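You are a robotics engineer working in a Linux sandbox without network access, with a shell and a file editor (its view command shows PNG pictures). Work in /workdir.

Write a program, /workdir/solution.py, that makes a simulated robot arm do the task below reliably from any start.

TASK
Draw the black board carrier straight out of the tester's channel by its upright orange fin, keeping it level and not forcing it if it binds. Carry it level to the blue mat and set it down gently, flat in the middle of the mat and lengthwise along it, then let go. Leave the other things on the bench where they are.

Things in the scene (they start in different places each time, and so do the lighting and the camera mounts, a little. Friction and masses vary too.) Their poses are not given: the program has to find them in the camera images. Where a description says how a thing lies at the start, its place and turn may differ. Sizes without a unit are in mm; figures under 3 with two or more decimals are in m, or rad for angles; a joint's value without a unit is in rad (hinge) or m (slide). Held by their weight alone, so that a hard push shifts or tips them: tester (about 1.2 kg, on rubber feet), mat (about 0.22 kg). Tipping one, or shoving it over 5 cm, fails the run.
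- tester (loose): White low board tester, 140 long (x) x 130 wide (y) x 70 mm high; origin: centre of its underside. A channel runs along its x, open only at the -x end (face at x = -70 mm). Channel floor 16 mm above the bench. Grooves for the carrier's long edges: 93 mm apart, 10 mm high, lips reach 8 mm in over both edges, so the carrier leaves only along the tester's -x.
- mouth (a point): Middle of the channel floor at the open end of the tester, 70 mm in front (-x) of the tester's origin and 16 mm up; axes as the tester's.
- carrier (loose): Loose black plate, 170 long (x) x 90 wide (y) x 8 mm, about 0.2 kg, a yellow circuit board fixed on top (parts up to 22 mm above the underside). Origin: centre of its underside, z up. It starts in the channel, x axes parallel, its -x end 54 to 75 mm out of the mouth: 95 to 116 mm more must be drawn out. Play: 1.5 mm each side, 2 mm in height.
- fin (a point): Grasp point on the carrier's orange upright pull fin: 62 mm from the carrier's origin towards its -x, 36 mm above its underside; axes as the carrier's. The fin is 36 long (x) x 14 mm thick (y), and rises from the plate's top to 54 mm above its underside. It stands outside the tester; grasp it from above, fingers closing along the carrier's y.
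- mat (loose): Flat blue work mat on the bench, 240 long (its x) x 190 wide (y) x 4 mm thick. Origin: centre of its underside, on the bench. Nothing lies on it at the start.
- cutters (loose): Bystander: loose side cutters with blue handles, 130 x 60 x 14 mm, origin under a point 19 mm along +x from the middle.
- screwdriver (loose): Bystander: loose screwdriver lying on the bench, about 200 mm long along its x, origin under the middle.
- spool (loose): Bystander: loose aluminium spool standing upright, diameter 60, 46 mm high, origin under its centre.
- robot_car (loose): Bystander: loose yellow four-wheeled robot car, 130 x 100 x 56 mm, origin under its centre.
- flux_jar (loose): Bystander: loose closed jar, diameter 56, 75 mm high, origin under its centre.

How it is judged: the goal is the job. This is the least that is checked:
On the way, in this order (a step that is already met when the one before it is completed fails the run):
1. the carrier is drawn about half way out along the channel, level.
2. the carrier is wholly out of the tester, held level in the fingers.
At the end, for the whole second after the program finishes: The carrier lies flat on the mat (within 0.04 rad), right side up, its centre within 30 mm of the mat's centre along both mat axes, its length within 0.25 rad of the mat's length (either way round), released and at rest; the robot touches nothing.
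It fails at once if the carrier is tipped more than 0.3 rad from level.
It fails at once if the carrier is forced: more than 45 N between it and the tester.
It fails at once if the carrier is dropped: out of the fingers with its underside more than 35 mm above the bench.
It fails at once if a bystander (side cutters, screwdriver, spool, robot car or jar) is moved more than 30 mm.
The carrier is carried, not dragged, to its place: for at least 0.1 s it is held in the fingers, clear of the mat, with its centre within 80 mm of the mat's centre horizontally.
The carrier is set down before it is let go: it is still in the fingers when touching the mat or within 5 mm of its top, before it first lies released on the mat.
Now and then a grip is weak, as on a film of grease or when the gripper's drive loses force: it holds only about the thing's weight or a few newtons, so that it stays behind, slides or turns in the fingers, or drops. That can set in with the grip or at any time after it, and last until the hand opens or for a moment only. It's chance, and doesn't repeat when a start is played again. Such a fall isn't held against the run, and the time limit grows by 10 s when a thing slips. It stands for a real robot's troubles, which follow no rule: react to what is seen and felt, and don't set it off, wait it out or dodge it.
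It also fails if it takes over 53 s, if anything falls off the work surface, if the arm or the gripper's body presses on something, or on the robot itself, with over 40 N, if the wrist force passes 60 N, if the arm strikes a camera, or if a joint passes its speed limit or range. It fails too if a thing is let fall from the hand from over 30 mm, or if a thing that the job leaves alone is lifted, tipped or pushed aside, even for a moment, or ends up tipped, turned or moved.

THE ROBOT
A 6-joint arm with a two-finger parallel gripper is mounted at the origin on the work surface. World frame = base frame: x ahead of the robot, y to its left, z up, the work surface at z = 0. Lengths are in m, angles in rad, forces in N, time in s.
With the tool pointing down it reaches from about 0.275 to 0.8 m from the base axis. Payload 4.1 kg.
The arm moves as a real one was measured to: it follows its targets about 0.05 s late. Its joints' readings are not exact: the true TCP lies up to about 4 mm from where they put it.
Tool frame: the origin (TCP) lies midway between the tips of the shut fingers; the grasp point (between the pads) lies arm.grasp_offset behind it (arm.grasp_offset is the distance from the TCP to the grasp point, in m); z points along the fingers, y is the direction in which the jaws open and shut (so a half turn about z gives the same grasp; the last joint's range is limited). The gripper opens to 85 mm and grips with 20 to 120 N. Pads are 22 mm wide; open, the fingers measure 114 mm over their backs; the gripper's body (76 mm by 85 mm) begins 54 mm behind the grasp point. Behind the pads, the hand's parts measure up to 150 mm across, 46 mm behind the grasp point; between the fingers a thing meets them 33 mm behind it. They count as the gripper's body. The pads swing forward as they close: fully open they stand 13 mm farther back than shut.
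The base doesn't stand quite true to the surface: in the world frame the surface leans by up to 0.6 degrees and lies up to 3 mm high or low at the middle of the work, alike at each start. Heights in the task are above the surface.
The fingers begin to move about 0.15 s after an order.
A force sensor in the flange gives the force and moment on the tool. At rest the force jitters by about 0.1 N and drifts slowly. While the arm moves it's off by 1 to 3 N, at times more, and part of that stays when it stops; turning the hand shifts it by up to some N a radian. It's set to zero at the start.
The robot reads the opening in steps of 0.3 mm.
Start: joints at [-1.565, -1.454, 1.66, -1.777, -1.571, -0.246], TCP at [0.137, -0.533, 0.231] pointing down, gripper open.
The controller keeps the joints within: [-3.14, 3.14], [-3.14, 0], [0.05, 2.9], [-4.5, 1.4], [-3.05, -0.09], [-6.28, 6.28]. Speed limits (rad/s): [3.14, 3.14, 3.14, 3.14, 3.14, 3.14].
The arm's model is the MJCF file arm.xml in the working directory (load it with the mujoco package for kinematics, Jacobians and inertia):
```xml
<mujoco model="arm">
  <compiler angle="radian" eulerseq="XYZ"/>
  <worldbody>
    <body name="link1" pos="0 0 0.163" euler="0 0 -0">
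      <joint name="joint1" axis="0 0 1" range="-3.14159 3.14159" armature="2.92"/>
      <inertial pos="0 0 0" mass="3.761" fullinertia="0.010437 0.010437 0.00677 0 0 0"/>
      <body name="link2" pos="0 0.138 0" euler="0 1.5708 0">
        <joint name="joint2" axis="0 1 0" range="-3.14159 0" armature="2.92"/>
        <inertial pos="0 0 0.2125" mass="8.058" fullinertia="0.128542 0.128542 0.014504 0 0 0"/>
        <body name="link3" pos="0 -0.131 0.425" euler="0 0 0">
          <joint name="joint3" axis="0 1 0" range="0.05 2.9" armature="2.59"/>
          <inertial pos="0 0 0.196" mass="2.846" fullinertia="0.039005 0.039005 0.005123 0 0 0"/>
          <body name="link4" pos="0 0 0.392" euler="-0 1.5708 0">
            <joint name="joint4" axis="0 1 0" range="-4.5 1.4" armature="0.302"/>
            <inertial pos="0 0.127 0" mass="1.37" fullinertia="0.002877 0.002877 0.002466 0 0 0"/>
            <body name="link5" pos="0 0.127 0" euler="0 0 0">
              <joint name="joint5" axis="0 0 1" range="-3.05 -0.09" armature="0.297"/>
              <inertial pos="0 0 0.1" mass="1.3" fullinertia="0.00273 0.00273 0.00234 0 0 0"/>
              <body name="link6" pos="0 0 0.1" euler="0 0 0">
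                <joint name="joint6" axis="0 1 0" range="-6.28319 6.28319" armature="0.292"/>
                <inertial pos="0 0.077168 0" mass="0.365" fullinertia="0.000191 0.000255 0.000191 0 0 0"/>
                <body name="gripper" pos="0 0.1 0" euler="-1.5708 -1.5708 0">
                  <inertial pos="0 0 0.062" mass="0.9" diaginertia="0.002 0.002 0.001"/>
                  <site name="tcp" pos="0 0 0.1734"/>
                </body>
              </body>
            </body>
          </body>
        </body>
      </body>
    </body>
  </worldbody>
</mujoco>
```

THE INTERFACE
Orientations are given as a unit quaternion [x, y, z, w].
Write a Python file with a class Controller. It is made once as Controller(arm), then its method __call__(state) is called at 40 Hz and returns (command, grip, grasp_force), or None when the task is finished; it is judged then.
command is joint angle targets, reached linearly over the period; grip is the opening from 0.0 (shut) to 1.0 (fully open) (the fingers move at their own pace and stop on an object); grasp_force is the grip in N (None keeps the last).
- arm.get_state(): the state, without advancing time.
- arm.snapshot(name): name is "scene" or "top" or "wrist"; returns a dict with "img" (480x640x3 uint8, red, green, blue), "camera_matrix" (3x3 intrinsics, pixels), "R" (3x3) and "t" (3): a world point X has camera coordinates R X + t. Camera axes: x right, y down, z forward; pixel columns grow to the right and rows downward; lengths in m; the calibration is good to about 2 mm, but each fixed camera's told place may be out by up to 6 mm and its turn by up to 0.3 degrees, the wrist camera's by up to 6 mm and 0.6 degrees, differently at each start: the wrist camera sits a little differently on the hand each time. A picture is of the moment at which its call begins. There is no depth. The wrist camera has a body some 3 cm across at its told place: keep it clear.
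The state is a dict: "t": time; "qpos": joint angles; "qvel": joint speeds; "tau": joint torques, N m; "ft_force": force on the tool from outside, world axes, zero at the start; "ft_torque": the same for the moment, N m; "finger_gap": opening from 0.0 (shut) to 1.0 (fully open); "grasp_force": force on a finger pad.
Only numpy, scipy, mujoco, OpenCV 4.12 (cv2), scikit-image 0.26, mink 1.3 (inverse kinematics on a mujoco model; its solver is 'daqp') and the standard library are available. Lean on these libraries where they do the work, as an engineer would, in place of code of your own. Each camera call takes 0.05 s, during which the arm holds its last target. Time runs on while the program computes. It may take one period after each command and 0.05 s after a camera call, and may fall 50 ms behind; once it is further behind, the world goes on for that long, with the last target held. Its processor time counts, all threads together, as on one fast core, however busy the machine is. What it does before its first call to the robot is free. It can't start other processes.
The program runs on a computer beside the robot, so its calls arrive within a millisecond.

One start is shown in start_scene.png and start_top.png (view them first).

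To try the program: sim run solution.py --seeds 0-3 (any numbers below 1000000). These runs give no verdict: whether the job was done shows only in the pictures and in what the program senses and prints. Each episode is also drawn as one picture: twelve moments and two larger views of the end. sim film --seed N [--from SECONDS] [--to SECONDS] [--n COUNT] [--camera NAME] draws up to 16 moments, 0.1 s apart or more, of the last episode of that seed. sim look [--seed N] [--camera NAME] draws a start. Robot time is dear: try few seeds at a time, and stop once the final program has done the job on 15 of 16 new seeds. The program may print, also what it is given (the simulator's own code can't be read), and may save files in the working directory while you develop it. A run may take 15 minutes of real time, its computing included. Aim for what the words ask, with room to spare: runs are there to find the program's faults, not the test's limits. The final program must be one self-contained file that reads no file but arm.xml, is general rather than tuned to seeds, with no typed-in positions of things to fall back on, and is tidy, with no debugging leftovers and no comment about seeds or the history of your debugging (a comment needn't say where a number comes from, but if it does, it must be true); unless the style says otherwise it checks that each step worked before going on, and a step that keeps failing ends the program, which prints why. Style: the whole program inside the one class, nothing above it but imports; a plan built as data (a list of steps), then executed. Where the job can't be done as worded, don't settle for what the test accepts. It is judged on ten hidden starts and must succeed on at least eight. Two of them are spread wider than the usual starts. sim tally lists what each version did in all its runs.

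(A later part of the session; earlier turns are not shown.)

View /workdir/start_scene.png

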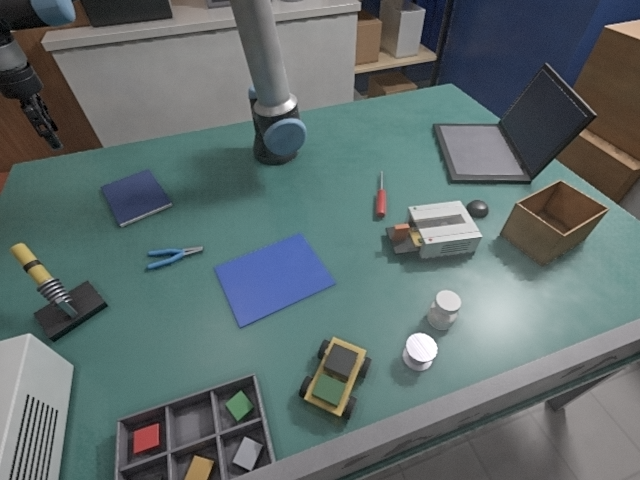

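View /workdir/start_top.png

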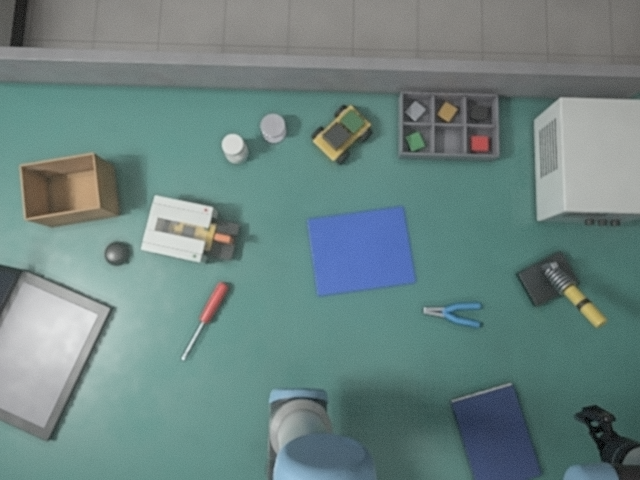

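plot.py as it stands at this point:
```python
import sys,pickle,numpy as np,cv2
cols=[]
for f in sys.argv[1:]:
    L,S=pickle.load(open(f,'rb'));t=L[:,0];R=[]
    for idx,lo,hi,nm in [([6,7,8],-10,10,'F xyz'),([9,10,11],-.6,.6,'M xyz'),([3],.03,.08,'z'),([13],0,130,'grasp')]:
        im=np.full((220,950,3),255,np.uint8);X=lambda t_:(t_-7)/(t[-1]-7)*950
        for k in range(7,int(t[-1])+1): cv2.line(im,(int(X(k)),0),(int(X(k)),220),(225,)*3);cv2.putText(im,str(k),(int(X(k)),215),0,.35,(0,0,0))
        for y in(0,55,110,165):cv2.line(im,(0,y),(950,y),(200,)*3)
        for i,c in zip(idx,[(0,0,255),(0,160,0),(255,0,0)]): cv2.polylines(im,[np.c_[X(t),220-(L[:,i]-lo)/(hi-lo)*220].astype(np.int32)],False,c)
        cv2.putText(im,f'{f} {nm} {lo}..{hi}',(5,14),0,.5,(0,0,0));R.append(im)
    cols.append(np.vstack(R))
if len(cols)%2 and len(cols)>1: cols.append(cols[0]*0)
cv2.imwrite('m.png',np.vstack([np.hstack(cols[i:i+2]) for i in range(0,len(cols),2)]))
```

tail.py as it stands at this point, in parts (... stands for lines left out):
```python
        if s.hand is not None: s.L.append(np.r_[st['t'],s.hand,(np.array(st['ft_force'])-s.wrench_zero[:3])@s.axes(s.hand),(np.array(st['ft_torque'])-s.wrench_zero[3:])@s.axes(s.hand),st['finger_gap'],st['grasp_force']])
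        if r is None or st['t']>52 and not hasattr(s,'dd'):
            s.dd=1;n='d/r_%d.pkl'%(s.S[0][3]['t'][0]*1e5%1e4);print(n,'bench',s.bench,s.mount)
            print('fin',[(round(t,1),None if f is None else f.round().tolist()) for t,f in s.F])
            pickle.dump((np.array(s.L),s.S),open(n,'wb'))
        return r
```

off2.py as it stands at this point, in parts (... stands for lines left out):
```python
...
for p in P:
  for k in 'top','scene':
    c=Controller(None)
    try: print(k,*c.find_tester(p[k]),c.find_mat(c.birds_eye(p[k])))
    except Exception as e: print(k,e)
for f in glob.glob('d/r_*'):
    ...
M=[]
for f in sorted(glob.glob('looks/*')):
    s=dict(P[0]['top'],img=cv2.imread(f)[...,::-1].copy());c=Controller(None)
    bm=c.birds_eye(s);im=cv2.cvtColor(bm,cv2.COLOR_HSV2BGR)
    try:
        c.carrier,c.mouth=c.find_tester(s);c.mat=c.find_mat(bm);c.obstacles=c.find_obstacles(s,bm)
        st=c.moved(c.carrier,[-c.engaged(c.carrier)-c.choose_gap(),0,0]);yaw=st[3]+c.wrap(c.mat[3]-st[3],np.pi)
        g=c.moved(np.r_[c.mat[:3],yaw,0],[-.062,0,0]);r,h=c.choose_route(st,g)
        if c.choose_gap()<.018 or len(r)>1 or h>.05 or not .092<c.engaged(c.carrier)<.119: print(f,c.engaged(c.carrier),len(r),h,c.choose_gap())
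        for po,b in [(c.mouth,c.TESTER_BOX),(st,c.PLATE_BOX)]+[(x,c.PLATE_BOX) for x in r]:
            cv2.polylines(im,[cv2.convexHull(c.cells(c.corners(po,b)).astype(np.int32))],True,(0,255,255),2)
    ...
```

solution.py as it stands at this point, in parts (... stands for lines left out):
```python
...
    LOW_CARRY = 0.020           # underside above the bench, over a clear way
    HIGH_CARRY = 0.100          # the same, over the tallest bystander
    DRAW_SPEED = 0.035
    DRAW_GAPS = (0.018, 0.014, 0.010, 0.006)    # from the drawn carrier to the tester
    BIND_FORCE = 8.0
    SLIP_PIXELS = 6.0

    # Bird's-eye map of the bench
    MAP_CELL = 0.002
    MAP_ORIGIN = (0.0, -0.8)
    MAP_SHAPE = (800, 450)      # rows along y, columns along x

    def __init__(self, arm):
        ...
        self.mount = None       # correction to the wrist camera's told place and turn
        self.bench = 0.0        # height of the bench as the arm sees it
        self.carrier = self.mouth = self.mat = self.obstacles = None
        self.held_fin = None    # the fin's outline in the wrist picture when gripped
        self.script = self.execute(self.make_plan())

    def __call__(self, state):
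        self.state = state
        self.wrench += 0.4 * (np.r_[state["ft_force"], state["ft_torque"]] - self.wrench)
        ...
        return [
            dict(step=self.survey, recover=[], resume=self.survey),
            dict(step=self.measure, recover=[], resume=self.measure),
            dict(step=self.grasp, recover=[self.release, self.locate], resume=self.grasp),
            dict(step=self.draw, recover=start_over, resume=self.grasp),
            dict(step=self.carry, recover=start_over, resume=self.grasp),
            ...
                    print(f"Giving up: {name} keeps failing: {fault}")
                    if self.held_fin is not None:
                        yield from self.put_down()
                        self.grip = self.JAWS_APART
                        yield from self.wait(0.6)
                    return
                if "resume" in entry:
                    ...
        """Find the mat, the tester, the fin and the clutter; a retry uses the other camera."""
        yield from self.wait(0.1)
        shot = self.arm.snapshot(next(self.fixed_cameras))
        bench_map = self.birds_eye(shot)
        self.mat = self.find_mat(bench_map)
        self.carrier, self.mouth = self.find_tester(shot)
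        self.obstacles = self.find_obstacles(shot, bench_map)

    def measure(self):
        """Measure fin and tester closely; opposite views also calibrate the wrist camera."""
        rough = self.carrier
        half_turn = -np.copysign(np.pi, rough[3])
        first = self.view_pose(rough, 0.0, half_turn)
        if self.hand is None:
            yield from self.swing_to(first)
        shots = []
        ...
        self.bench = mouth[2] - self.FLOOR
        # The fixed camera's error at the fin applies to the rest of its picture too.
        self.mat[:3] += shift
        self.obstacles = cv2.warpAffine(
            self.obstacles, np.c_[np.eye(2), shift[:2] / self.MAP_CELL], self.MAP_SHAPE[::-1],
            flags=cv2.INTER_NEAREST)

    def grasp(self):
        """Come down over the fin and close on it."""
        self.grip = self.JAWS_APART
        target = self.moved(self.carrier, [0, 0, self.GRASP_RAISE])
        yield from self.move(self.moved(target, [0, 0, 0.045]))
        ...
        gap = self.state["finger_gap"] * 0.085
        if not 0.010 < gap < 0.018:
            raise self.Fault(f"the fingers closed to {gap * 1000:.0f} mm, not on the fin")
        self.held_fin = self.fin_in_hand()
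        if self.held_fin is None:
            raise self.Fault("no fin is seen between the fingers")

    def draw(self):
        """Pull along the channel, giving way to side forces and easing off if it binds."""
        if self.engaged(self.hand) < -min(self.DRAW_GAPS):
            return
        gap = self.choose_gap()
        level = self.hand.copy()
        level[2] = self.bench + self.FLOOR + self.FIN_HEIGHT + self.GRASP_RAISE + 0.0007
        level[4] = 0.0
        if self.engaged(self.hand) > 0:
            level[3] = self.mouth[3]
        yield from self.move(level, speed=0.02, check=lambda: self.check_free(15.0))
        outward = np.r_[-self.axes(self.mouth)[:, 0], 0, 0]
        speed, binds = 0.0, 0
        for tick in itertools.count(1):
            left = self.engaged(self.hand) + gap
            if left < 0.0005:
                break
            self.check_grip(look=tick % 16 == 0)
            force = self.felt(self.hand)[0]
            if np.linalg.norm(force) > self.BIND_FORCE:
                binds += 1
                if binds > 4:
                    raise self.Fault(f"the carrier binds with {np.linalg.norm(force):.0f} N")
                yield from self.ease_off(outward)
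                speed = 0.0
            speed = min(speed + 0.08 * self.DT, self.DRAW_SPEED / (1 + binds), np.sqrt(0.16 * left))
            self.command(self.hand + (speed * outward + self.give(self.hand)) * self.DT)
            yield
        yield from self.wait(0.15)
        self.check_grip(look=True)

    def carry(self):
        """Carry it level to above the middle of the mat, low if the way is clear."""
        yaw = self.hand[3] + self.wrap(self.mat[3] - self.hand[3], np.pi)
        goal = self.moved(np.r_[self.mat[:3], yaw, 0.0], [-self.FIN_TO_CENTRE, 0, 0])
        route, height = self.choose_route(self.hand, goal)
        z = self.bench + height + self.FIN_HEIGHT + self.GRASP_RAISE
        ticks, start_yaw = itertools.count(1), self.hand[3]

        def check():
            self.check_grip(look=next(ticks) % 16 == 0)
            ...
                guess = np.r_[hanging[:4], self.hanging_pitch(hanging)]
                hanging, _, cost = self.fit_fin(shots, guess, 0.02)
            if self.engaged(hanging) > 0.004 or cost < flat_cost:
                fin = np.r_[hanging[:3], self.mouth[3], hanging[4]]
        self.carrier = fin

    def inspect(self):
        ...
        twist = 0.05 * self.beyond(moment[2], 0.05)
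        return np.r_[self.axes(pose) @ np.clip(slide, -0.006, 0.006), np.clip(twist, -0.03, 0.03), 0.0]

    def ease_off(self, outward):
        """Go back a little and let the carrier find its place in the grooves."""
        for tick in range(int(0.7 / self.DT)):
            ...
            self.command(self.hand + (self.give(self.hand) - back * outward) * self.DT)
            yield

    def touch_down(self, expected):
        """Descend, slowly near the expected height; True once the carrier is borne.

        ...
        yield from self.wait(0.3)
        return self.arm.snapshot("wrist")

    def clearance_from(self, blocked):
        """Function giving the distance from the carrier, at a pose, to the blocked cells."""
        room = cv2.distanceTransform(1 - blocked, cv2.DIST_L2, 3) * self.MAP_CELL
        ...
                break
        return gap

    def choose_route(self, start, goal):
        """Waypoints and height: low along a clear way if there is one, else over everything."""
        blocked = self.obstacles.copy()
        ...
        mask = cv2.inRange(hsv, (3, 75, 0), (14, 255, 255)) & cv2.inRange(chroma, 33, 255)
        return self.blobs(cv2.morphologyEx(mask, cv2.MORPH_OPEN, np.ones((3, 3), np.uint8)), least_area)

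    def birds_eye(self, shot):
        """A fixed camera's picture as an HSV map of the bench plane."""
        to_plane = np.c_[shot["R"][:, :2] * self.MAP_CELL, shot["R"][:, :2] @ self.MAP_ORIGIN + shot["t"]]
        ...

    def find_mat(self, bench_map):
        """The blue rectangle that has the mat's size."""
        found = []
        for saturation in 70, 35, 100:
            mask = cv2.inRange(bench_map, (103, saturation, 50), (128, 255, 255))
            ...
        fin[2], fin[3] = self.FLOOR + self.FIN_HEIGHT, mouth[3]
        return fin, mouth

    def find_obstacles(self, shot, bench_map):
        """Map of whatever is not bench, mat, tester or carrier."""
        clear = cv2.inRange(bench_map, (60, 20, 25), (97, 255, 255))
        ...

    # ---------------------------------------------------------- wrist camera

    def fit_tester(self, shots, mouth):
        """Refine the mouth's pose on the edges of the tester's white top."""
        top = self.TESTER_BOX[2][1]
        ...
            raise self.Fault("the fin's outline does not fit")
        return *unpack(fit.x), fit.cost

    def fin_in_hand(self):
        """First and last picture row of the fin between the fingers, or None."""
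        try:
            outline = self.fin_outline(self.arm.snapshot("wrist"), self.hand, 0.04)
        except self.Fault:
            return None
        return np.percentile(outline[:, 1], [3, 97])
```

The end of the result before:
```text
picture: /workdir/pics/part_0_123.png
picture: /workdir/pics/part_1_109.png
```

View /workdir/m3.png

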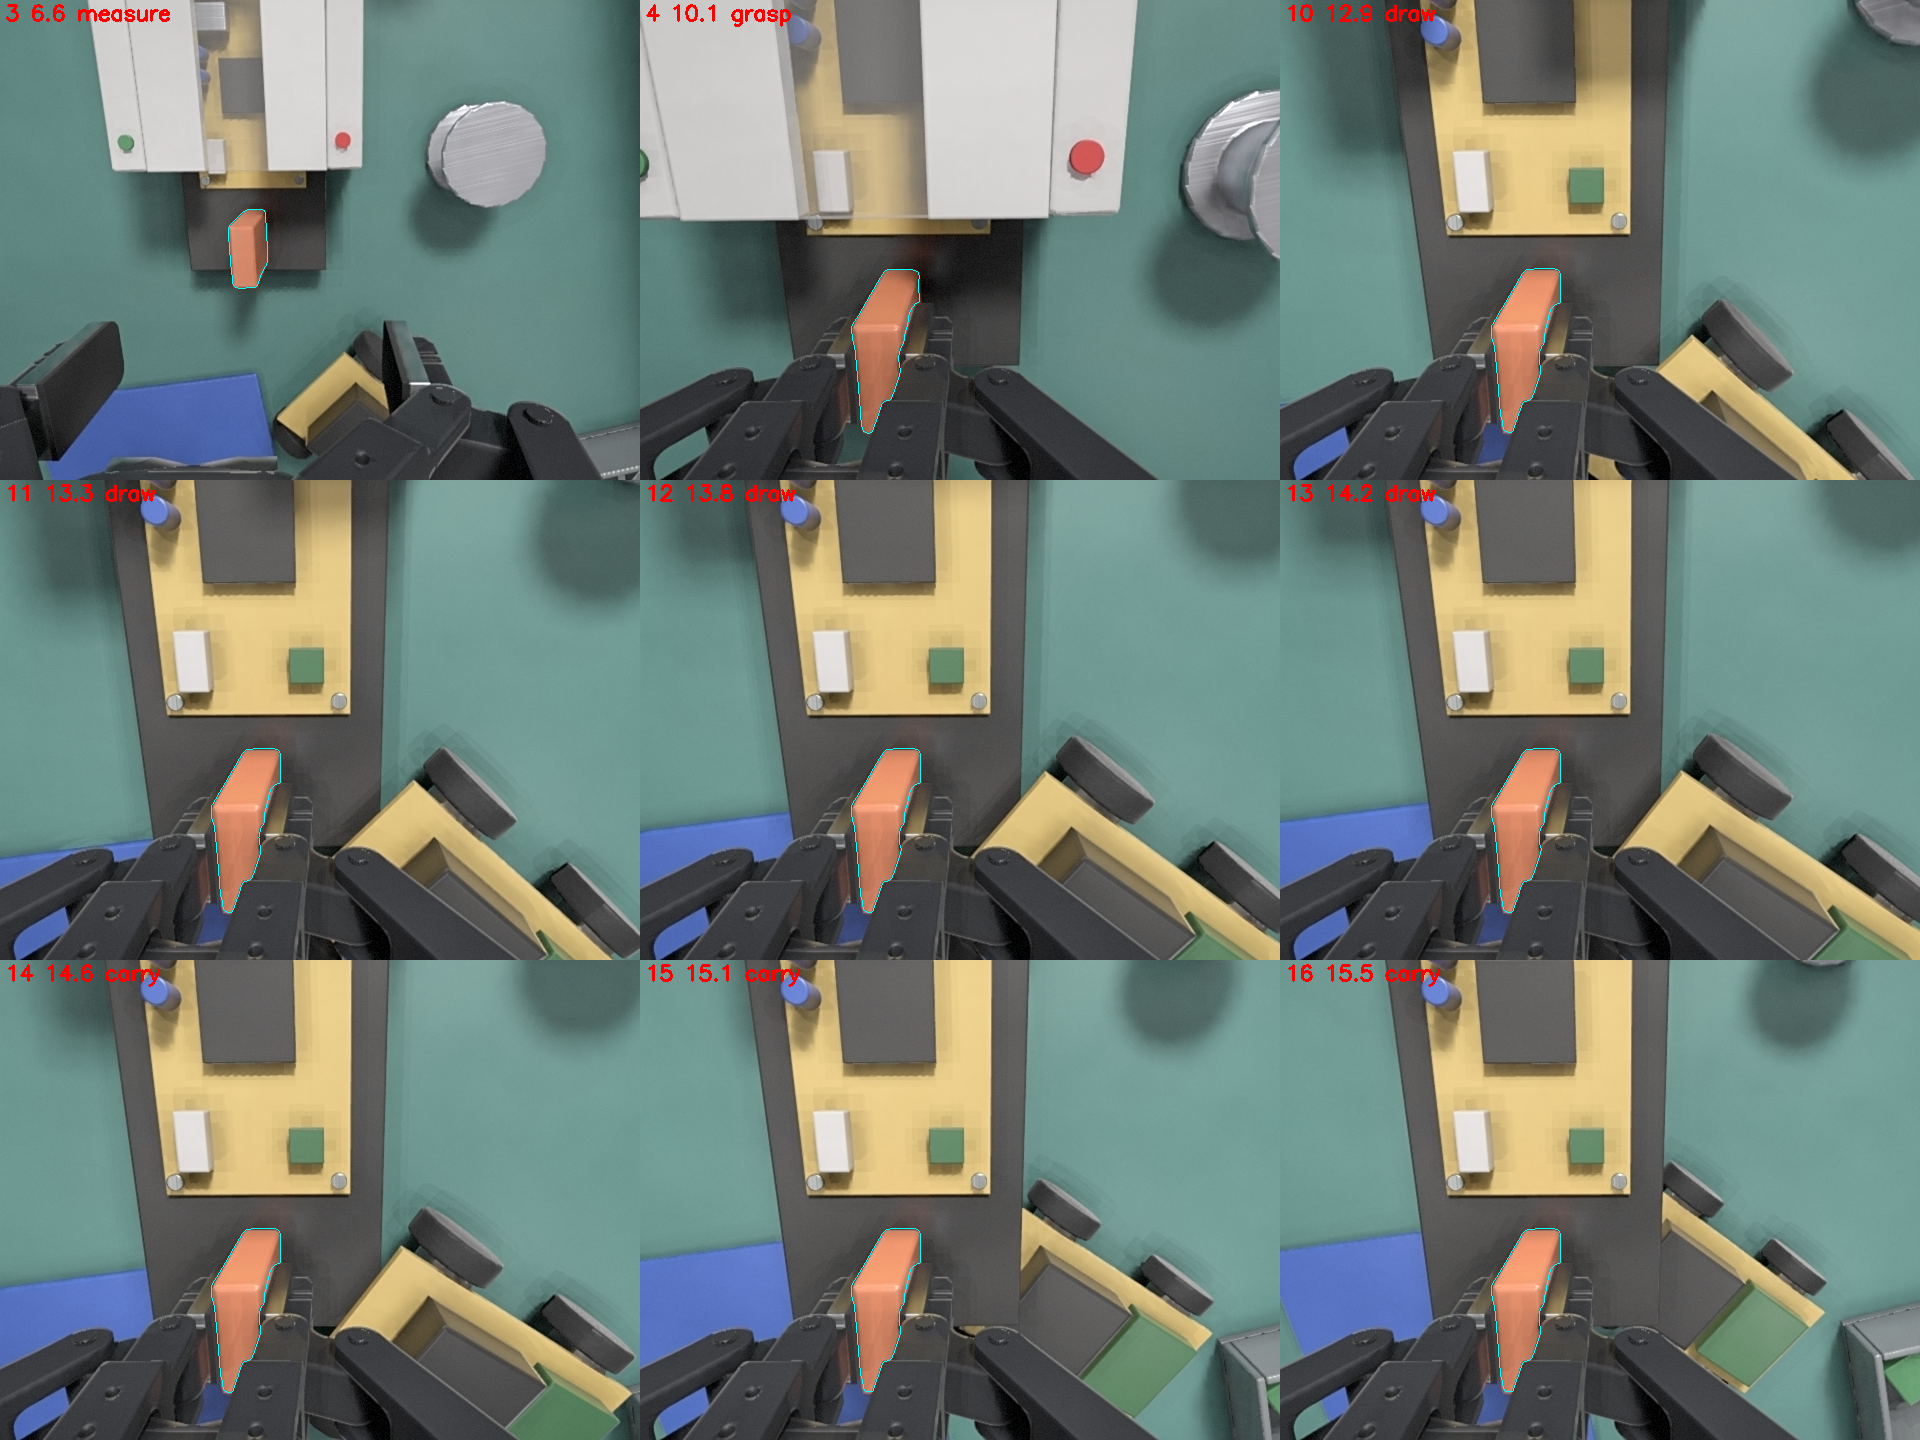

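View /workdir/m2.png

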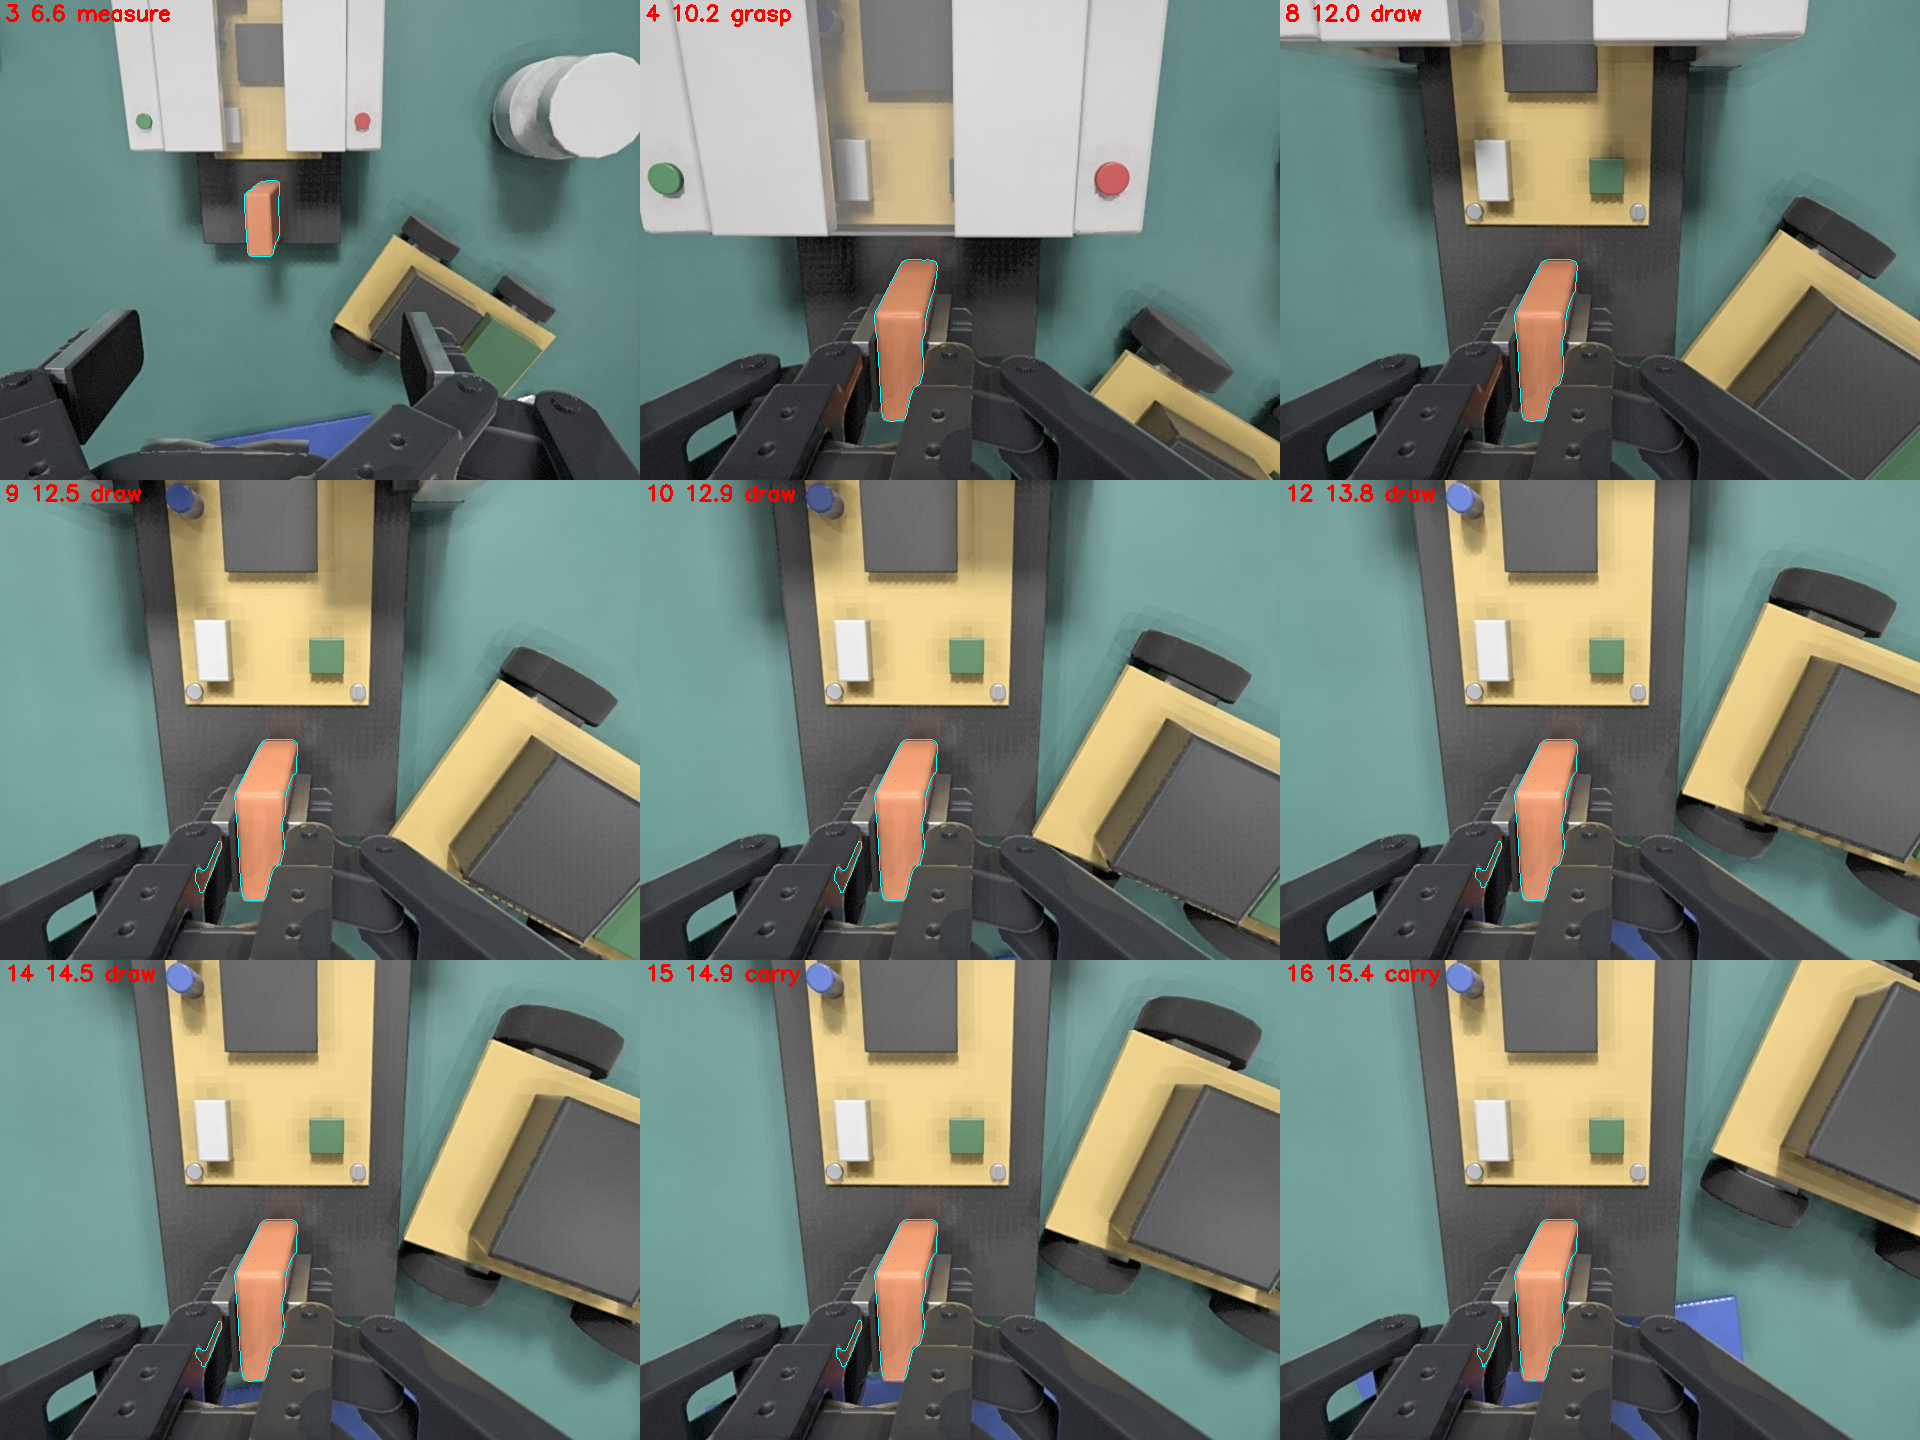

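```bash
cd /workdir; python - <<'E'
s=open('solution.py').read()
def rep(a,b):
    global s
    assert s.count(a)==1,a
    s=s.replace(a,b)
def between(a,b,new):
    global s
    i=s.index(a);j=s.index(b,i);s=s[:i]+new+s[j:]
rep("    SLIP_PIXELS = 6.0\n","    SLIP_PIXELS = 4.5\n")
rep("    BIND_FORCE","    USABLE_PLAY = 0.0027        # of the 3 mm between the carrier and the grooves\n    MAX_VEER = 0.15\n    BIND_FORCE")
rep("(0.018, 0.014, 0.010, 0.006)    #","(0.018, 0.012, 0.006)   #")
rep("    MAP_CELL = 0.002\n","    MAP_CELL = 0.002\n    MAP_HEIGHT = 0.020          # clutter is mapped at the height of the moving plate\n")
rep("        self.held_fin = None    # the fin's outline in the wrist picture when gripped\n","        self.held_fin = None    # while gripped: the fin's rows in each wrist picture so far\n")
rep('''        bench_map = self.birds_eye(shot)
        self.mat = self.find_mat(bench_map)
''','''        self.mat = self.find_mat(shot)
''')
rep("self.find_obstacles(shot, bench_map)","self.find_obstacles(shot)")
rep("        first = self.view_pose(rough, 0.0, half_turn)\n","        first = self.moved(self.view_pose(rough, 0.0, half_turn), [0.04, 0, 0])\n")
between("        self.obstacles = cv2.warpAffine(","    def grasp",'''        far = cv2.warpAffine(self.obstacles, np.c_[np.eye(2), shift[:2] / self.MAP_CELL],
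                             self.MAP_SHAPE[::-1], flags=cv2.INTER_NEAREST)
        self.obstacles = self.refine_obstacles(far, self.corrected(shots[0], mount))

''')
rep('''        self.held_fin = self.fin_in_hand()
        if self.held_fin is None:
            raise self.Fault("no fin is seen between the fingers")
''','''        self.held_fin = [self.fin_in_hand()]
''')
between("    def draw(self)","    def carry",'''    def draw(self):
        """Pull along the channel, giving way to side forces and easing off if it binds."""
        depth = self.engaged(self.hand)
        if depth < -0.003:
            return
        veer, end, _ = self.choose_exit(depth)
        given = np.zeros(5)

        def follow(pose):
            given[:] += self.give(self.hand) * self.DT
            self.command(pose + given)

        start, change = self.hand, self.exit_pose(depth, veer) - self.hand
        for progress in self.ramp(0.3 + 70 * np.linalg.norm(change[:3])):
            self.check_free(15.0)
            follow(start + progress * change)
            yield
        speed, binds, ticks = 0.0, 0, itertools.count(1)
        while depth > end + 0.0003:
            self.check_grip(look=next(ticks) % 16 == 0)
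            force = np.linalg.norm(self.felt(self.hand)[0])
            if force > self.BIND_FORCE:
                binds += 1
                if binds > 3:
                    raise self.Fault(f"the carrier binds with {force:.0f} N")
                speed = 0.0
                for back in np.r_[np.full(10, 0.006), np.zeros(18)]:    # go back a little and settle
                    depth += back * self.DT
                    follow(self.exit_pose(depth, veer))
                    yield
            top_speed = self.DRAW_SPEED / (1 + binds / 2 + abs(veer))
            speed = min(speed + 0.08 * self.DT, top_speed, np.sqrt(0.16 * (depth - end)))
            depth -= speed * self.DT
            follow(self.exit_pose(depth, veer))
            yield
        yield from self.wait(0.15)
        self.check_grip(look=True)

''')
between("    def ease_off","    def touch_down","")
between("        if look:\n","    # ------",'''        if look:
            base, rear = self.fin_in_hand()
            # Sliding moves the fin's rear edge and tipping moves its base down the picture.
            # The base also seems to rise as it leaves the tester's shadow; that is no slip.
            usual_base = np.median([rows[0] for rows in self.held_fin])
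            if max(abs(rear - self.held_fin[0][1]), base - usual_base) > self.SLIP_PIXELS:
                raise self.Fault("the fin has slipped in the fingers")
            self.held_fin.append((base, rear))

''')
i=s.index("    def fin_in_hand");s=s[:i]+'''    def fin_in_hand(self):
        """Picture rows of the base and of the rear edge of the fin between the fingers."""
        outline = self.fin_outline(self.arm.snapshot("wrist"), self.hand, 0.04)
        return np.percentile(outline[:, 1], [3, 97])
'''
between("    def clearance_from","    def choose_route",'''    # ---------------------------------------------------------------- routes

    def clearance_from(self, blocked):
        """Function giving the carrier's distance from the blocked cells (negative: overlap)."""
        outside = cv2.distanceTransform(1 - blocked, cv2.DIST_L2, 5)
        room = (outside - cv2.distanceTransform(blocked, cv2.DIST_L2, 5)) * self.MAP_CELL
        plate = np.array(list(itertools.product(
            np.linspace(*self.PLATE_BOX[0], 18), np.linspace(*self.PLATE_BOX[1], 10), [0.0])))

        def clearance(pose):
            cells = self.cells(self.placed(pose, plate))
            return map_coordinates(room, cells.T[::-1], order=1, mode="nearest").min()

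        return clearance

    def exit_pose(self, depth, veer):
        """Hand pose with the tail at this depth in the channel and the plate just off its floor.

        Veer, from -1 to 1, is the share of the grooves' play used to swing the front aside.
        """
        pivot = self.moved(self.mouth, [max(depth, 0.0) / 2, 0, 0])
        pivot[3] += veer * min(self.USABLE_PLAY / max(depth, 1e-6), self.MAX_VEER)
        length = self.FIN_TO_TAIL - depth + max(depth, 0.0) / 2
        return self.moved(pivot, [-length, 0, self.FIN_HEIGHT + self.GRASP_RAISE + 0.0007])

    def choose_exit(self, depth):
        """Veer, final depth and clearance of the draw: dead straight unless a thing is in the way."""
        clearance = self.clearance_from(self.obstacles)
        options = []
        for veer, gap in itertools.product((0.0, 0.5, -0.5, 1.0, -1.0), self.DRAW_GAPS):
            end = -gap - self.PLATE_BOX[1][1] * abs(veer) * self.MAX_VEER
            room = min(clearance(self.exit_pose(d, veer)) for d in np.linspace(depth, end, 20)[1:])
            if room > 0.007:
                return veer, end, room
            options.append((veer, end, room))
        return max(options, key=lambda option: round(option[2], 3))

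''')
rep('''        self.grip = self.JAWS_APART
        target =''','''        self.grip = self.JAWS_APART
        target =''')
rep('''            dict(step=self.grasp,''','''            dict(step=self.check_exit, recover=[], resume=self.measure),
            dict(step=self.grasp,''')
rep('''    def grasp(self):''','''    def check_exit(self):
        """Make sure that the carrier can come out without shoving anything."""
        room = self.choose_exit(self.engaged(self.carrier))[2]
        if room < -0.006:
            raise self.Fault(f"a thing stands {-room * 1000:.0f} mm into the carrier's only way out")
        yield

    def grasp(self):''')
rep("                fin = np.r_[hanging[:3], self.mouth[3], hanging[4]]\n",'''                fin = hanging
                ahead = self.placed(self.mouth, [self.engaged(fin) / 2, 0, 0]) - fin[:3]
                fin[3] += self.wrap(np.arctan2(ahead[1], ahead[0]) - fin[3], 2 * np.pi)
''')
between("    def birds_eye","        found = []",'''    def birds_eye(self, shot, z):
        """A picture as an HSV map of the level plane at height z; black where it shows nothing."""
        origin = shot["R"] @ np.r_[self.MAP_ORIGIN, z] + shot["t"]
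        to_plane = np.c_[shot["R"][:, :2] * self.MAP_CELL, origin]
        return self.hsv(cv2.warpPerspective(
            shot["img"], shot["camera_matrix"] @ to_plane, self.MAP_SHAPE[::-1],
            flags=cv2.INTER_LINEAR | cv2.WARP_INVERSE_MAP))

    def find_mat(self, shot):
        """The blue rectangle that has the mat's size."""
        bench_map = self.birds_eye(shot, self.MAT_TOP)
''')
between("    def find_obstacles","    # ------",'''    def find_obstacles(self, shot):
        """Map of whatever is not bench, mat, tester or carrier."""
        def covered(*boxes):
            grid = np.zeros(self.MAP_SHAPE, np.uint8)
            for pose, box in boxes:
                pixels = self.project(shot, self.corners(pose, box))
                self.paint(grid, self.unproject(shot, pixels, self.MAP_HEIGHT), 1)
            return cv2.dilate(grid, np.ones((9, 9), np.uint8)) > 0

        view = self.birds_eye(shot, self.MAP_HEIGHT)
        mat_box = [(-size / 2, size / 2) for size in self.MAT_SIZE] + [(0.0,)]
        green = cv2.inRange(view, (60, 25, 25), (97, 255, 255)) > 0
        blue = cv2.inRange(view, (97, 40, 40), (128, 255, 255)) > 0
        clear = green | (blue & covered((self.mat, mat_box))) | covered(
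            (self.mouth, self.TESTER_BOX), (self.carrier, self.PLATE_BOX), (self.carrier, self.FIN_BOX))
        return cv2.morphologyEx((~clear).astype(np.uint8), cv2.MORPH_OPEN, np.ones((3, 3), np.uint8))

''')
rep('''    def fit_tester(self''','''    def refine_obstacles(self, far, shot):
        """Sharpen the map with a close view; glare, which moves with the viewpoint, drops out."""
        shot = dict(shot, img=shot["img"][:290])    # above the fingers
        seen = self.birds_eye(dict(shot, img=np.full_like(shot["img"], 255)), self.MAP_HEIGHT)[..., 2] == 255
        near = self.find_obstacles(shot) & cv2.dilate(far, np.ones((7, 7), np.uint8))
        return np.where(seen, near, far)

    def fit_tester(self''')
open('solution.py','w').write(s)
E
sed -i 's/bm=c.birds_eye(s);/bm=c.birds_eye(s,.02);/; s/c.find_mat(bm)/c.find_mat(s)/; s/find_obstacles(s,bm)/find_obstacles(s)/; s/c.find_mat(c.birds_eye(p\[k\]))/c.find_mat(p[k])/; s/st=c.moved(c.carrier,\[-c.engaged(c.carrier)-c.choose_gap(),0,0\])/ex=c.choose_exit(c.engaged(c.carrier));st=c.exit_pose(ex[1],ex[0])/; s/c.choose_gap()<.018/ex[1]>-.018 or ex[0]/; s/c.choose_gap()/ex/' off2.py; sed -i '/^for f in glob.glob(.d\/r_/,+3d' off2.py; python off2.py | tail -n +7
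python - <<'E'
s=open('tail.py').read()
s=s.replace("    def __call__","    def choose_exit(s,d):\n        r=super().choose_exit(d);print('exit',d,r);return r\n    def choose_route(s,a,b):\n        r=super().choose_route(a,b);print('route',len(r[0]),r[1]);return r\n    def __call__")
s=s.replace("pickle.dump((np.array(s.L),s.S),open(n,'wb'))","pickle.dump((np.array(s.L),s.S),open(n,'wb'));cv2.imwrite(n+'.png',s.obstacles*255)")
s=s.replace("[(round(t,1),None if f is None else f.round().tolist()) for t,f in s.F]","' '.join('%.1f:%d,%d'%(t,*f) for t,f in s.F)")
open('tail.py','w').write(s)
E
mkdir -p old; mv d/r_* old; cat solution.py tail.py > dev.py; sim run dev.py --seeds 123,109; python plot.py d/r_*.pkl
```

View /workdir/m.png

```text
looks/109.png 0.10711821319007585 2 0.02 (-1.0, -0.024749999999999998, np.float32(0.004636186))
looks/123.png 0.10179460629537172 2 0.02 (-1.0, -0.024749999999999998, np.float32(-0.009023803))
seed 123: ran (26.07 s)
  peaks (forces smoothed over 0.04 s; joint_speed as a share of its limit): {'wrist_N': 0.89, 'joint_speed': 0.71}
  printed:
    0.0 survey None None
    0.1 measure [0.6238 0.0223 0.052  1.3022 0.    ] [0.6321 0.0659 0.016  1.3022 0.    ]
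    exit 0.10124425452312559 (-1.0, -0.01875, np.float32(-0.008292399))
    6.5 s: check_exit failed: a thing stands 8 mm into the carrier's only way out
    exit 0.10136099670003182 (-1.0, -0.024749999999999998, np.float32(-0.008215382))
    12.6 s: check_exit failed: a thing stands 8 mm into the carrier's only way out
    exit 0.10123314251136717 (-1.0, -0.024749999999999998, np.float32(-0.008219394))
    18.6 s: check_exit failed: a thing stands 8 mm into the carrier's only way out
    exit 0.10120186212115796 (-1.0, -0.024749999999999998, np.float32(-0.007993583))
    24.7 s: check_exit failed: a thing stands 8 mm into the carrier's only way out
    Giving up: check_exit keeps failing: a thing stands 8 mm into the carrier's only way out
    d/r_7838.pkl bench 0.004466809656692529 [-0.00200162 -0.00067129 -0.00135907  0.0009237   0.00615423 -0.00796538]
    fin 
seed 109: ran (29.6 s)
  peaks (forces smoothed over 0.04 s; joint_speed as a share of its limit): {'wrist_N': 4.68, 'joint_speed': 0.71}
  printed:
    0.0 survey None None
    0.1 measure [0.6447 0.1016 0.052  1.3811 0.    ] [0.6474 0.1371 0.016  1.3811 0.    ]
    exit 0.10978987495679732 (-1.0, -0.01875, np.float32(0.004803185))
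    6.5 check_exit [0.6458 0.1046 0.0535 1.3812 0.    ] [0.6526 0.1411 0.0175 1.3812 0.    ]
    6.6 grasp [0.6458 0.1046 0.0535 1.3812 0.    ] [0.6526 0.1411 0.0175 1.3812 0.    ]
    exit 0.10978987495679732 (-1.0, -0.01875, np.float32(0.004803185))
    10.1 draw [0.6458 0.1046 0.0535 1.3812 0.    ] [0.6526 0.1411 0.0175 1.3812 0.    ]
    route 2 0.02
    19.2 carry [0.6458 0.1046 0.0535 1.3812 0.    ] [0.6526 0.1411 0.0175 1.3812 0.    ]
    23.4 set_down [0.6458 0.1046 0.0535 1.3812 0.    ] [0.6526 0.1411 0.0175 1.3812 0.    ]
    25.9 release [ 0.5868 -0.2631  0.0401  1.5855  0.    ] [0.6526 0.1411 0.0175 1.3812 0.    ]
    27.2 inspect [ 0.5868 -0.2631  0.0401  1.5855  0.    ] [0.6526 0.1411 0.0175 1.3812 0.    ]
    Offset from the middle of the mat: 1 mm along, -0 mm across, -0.01 rad
    28.2 s: done, the carrier lies on the mat
    d/r_4874.pkl bench 0.0015385114526069513 [ 0.00432842 -0.00232592 -0.00504732  0.00209448  0.00720222  0.00055234]
    fin 10.1:258,419 11.1:258,419 11.5:258,419 11.9:258,419 12.4:258,419 12.8:258,419 13.3:258,419 13.8:258,419 14.2:258,418 14.7:258,419 15.1:258,418 15.6:258,418 16.0:258,418 16.4:258,418 16.9:258,418 17.4:258,418 17.8:258,418 18.2:258,418 18.7:258,418 19.2:258,418 19.6:258,418 20.1:258,418 20.5:258,418 21.0:258,418 21.4:257,418 21.9:257,418 22.3:257,418 22.8:257,418 23.4:257,418
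seed 109 drawn, picture: /workdir/pics/film_12_109.png
seed 123 drawn, picture: /workdir/pics/film_12_123.png
2 run
```

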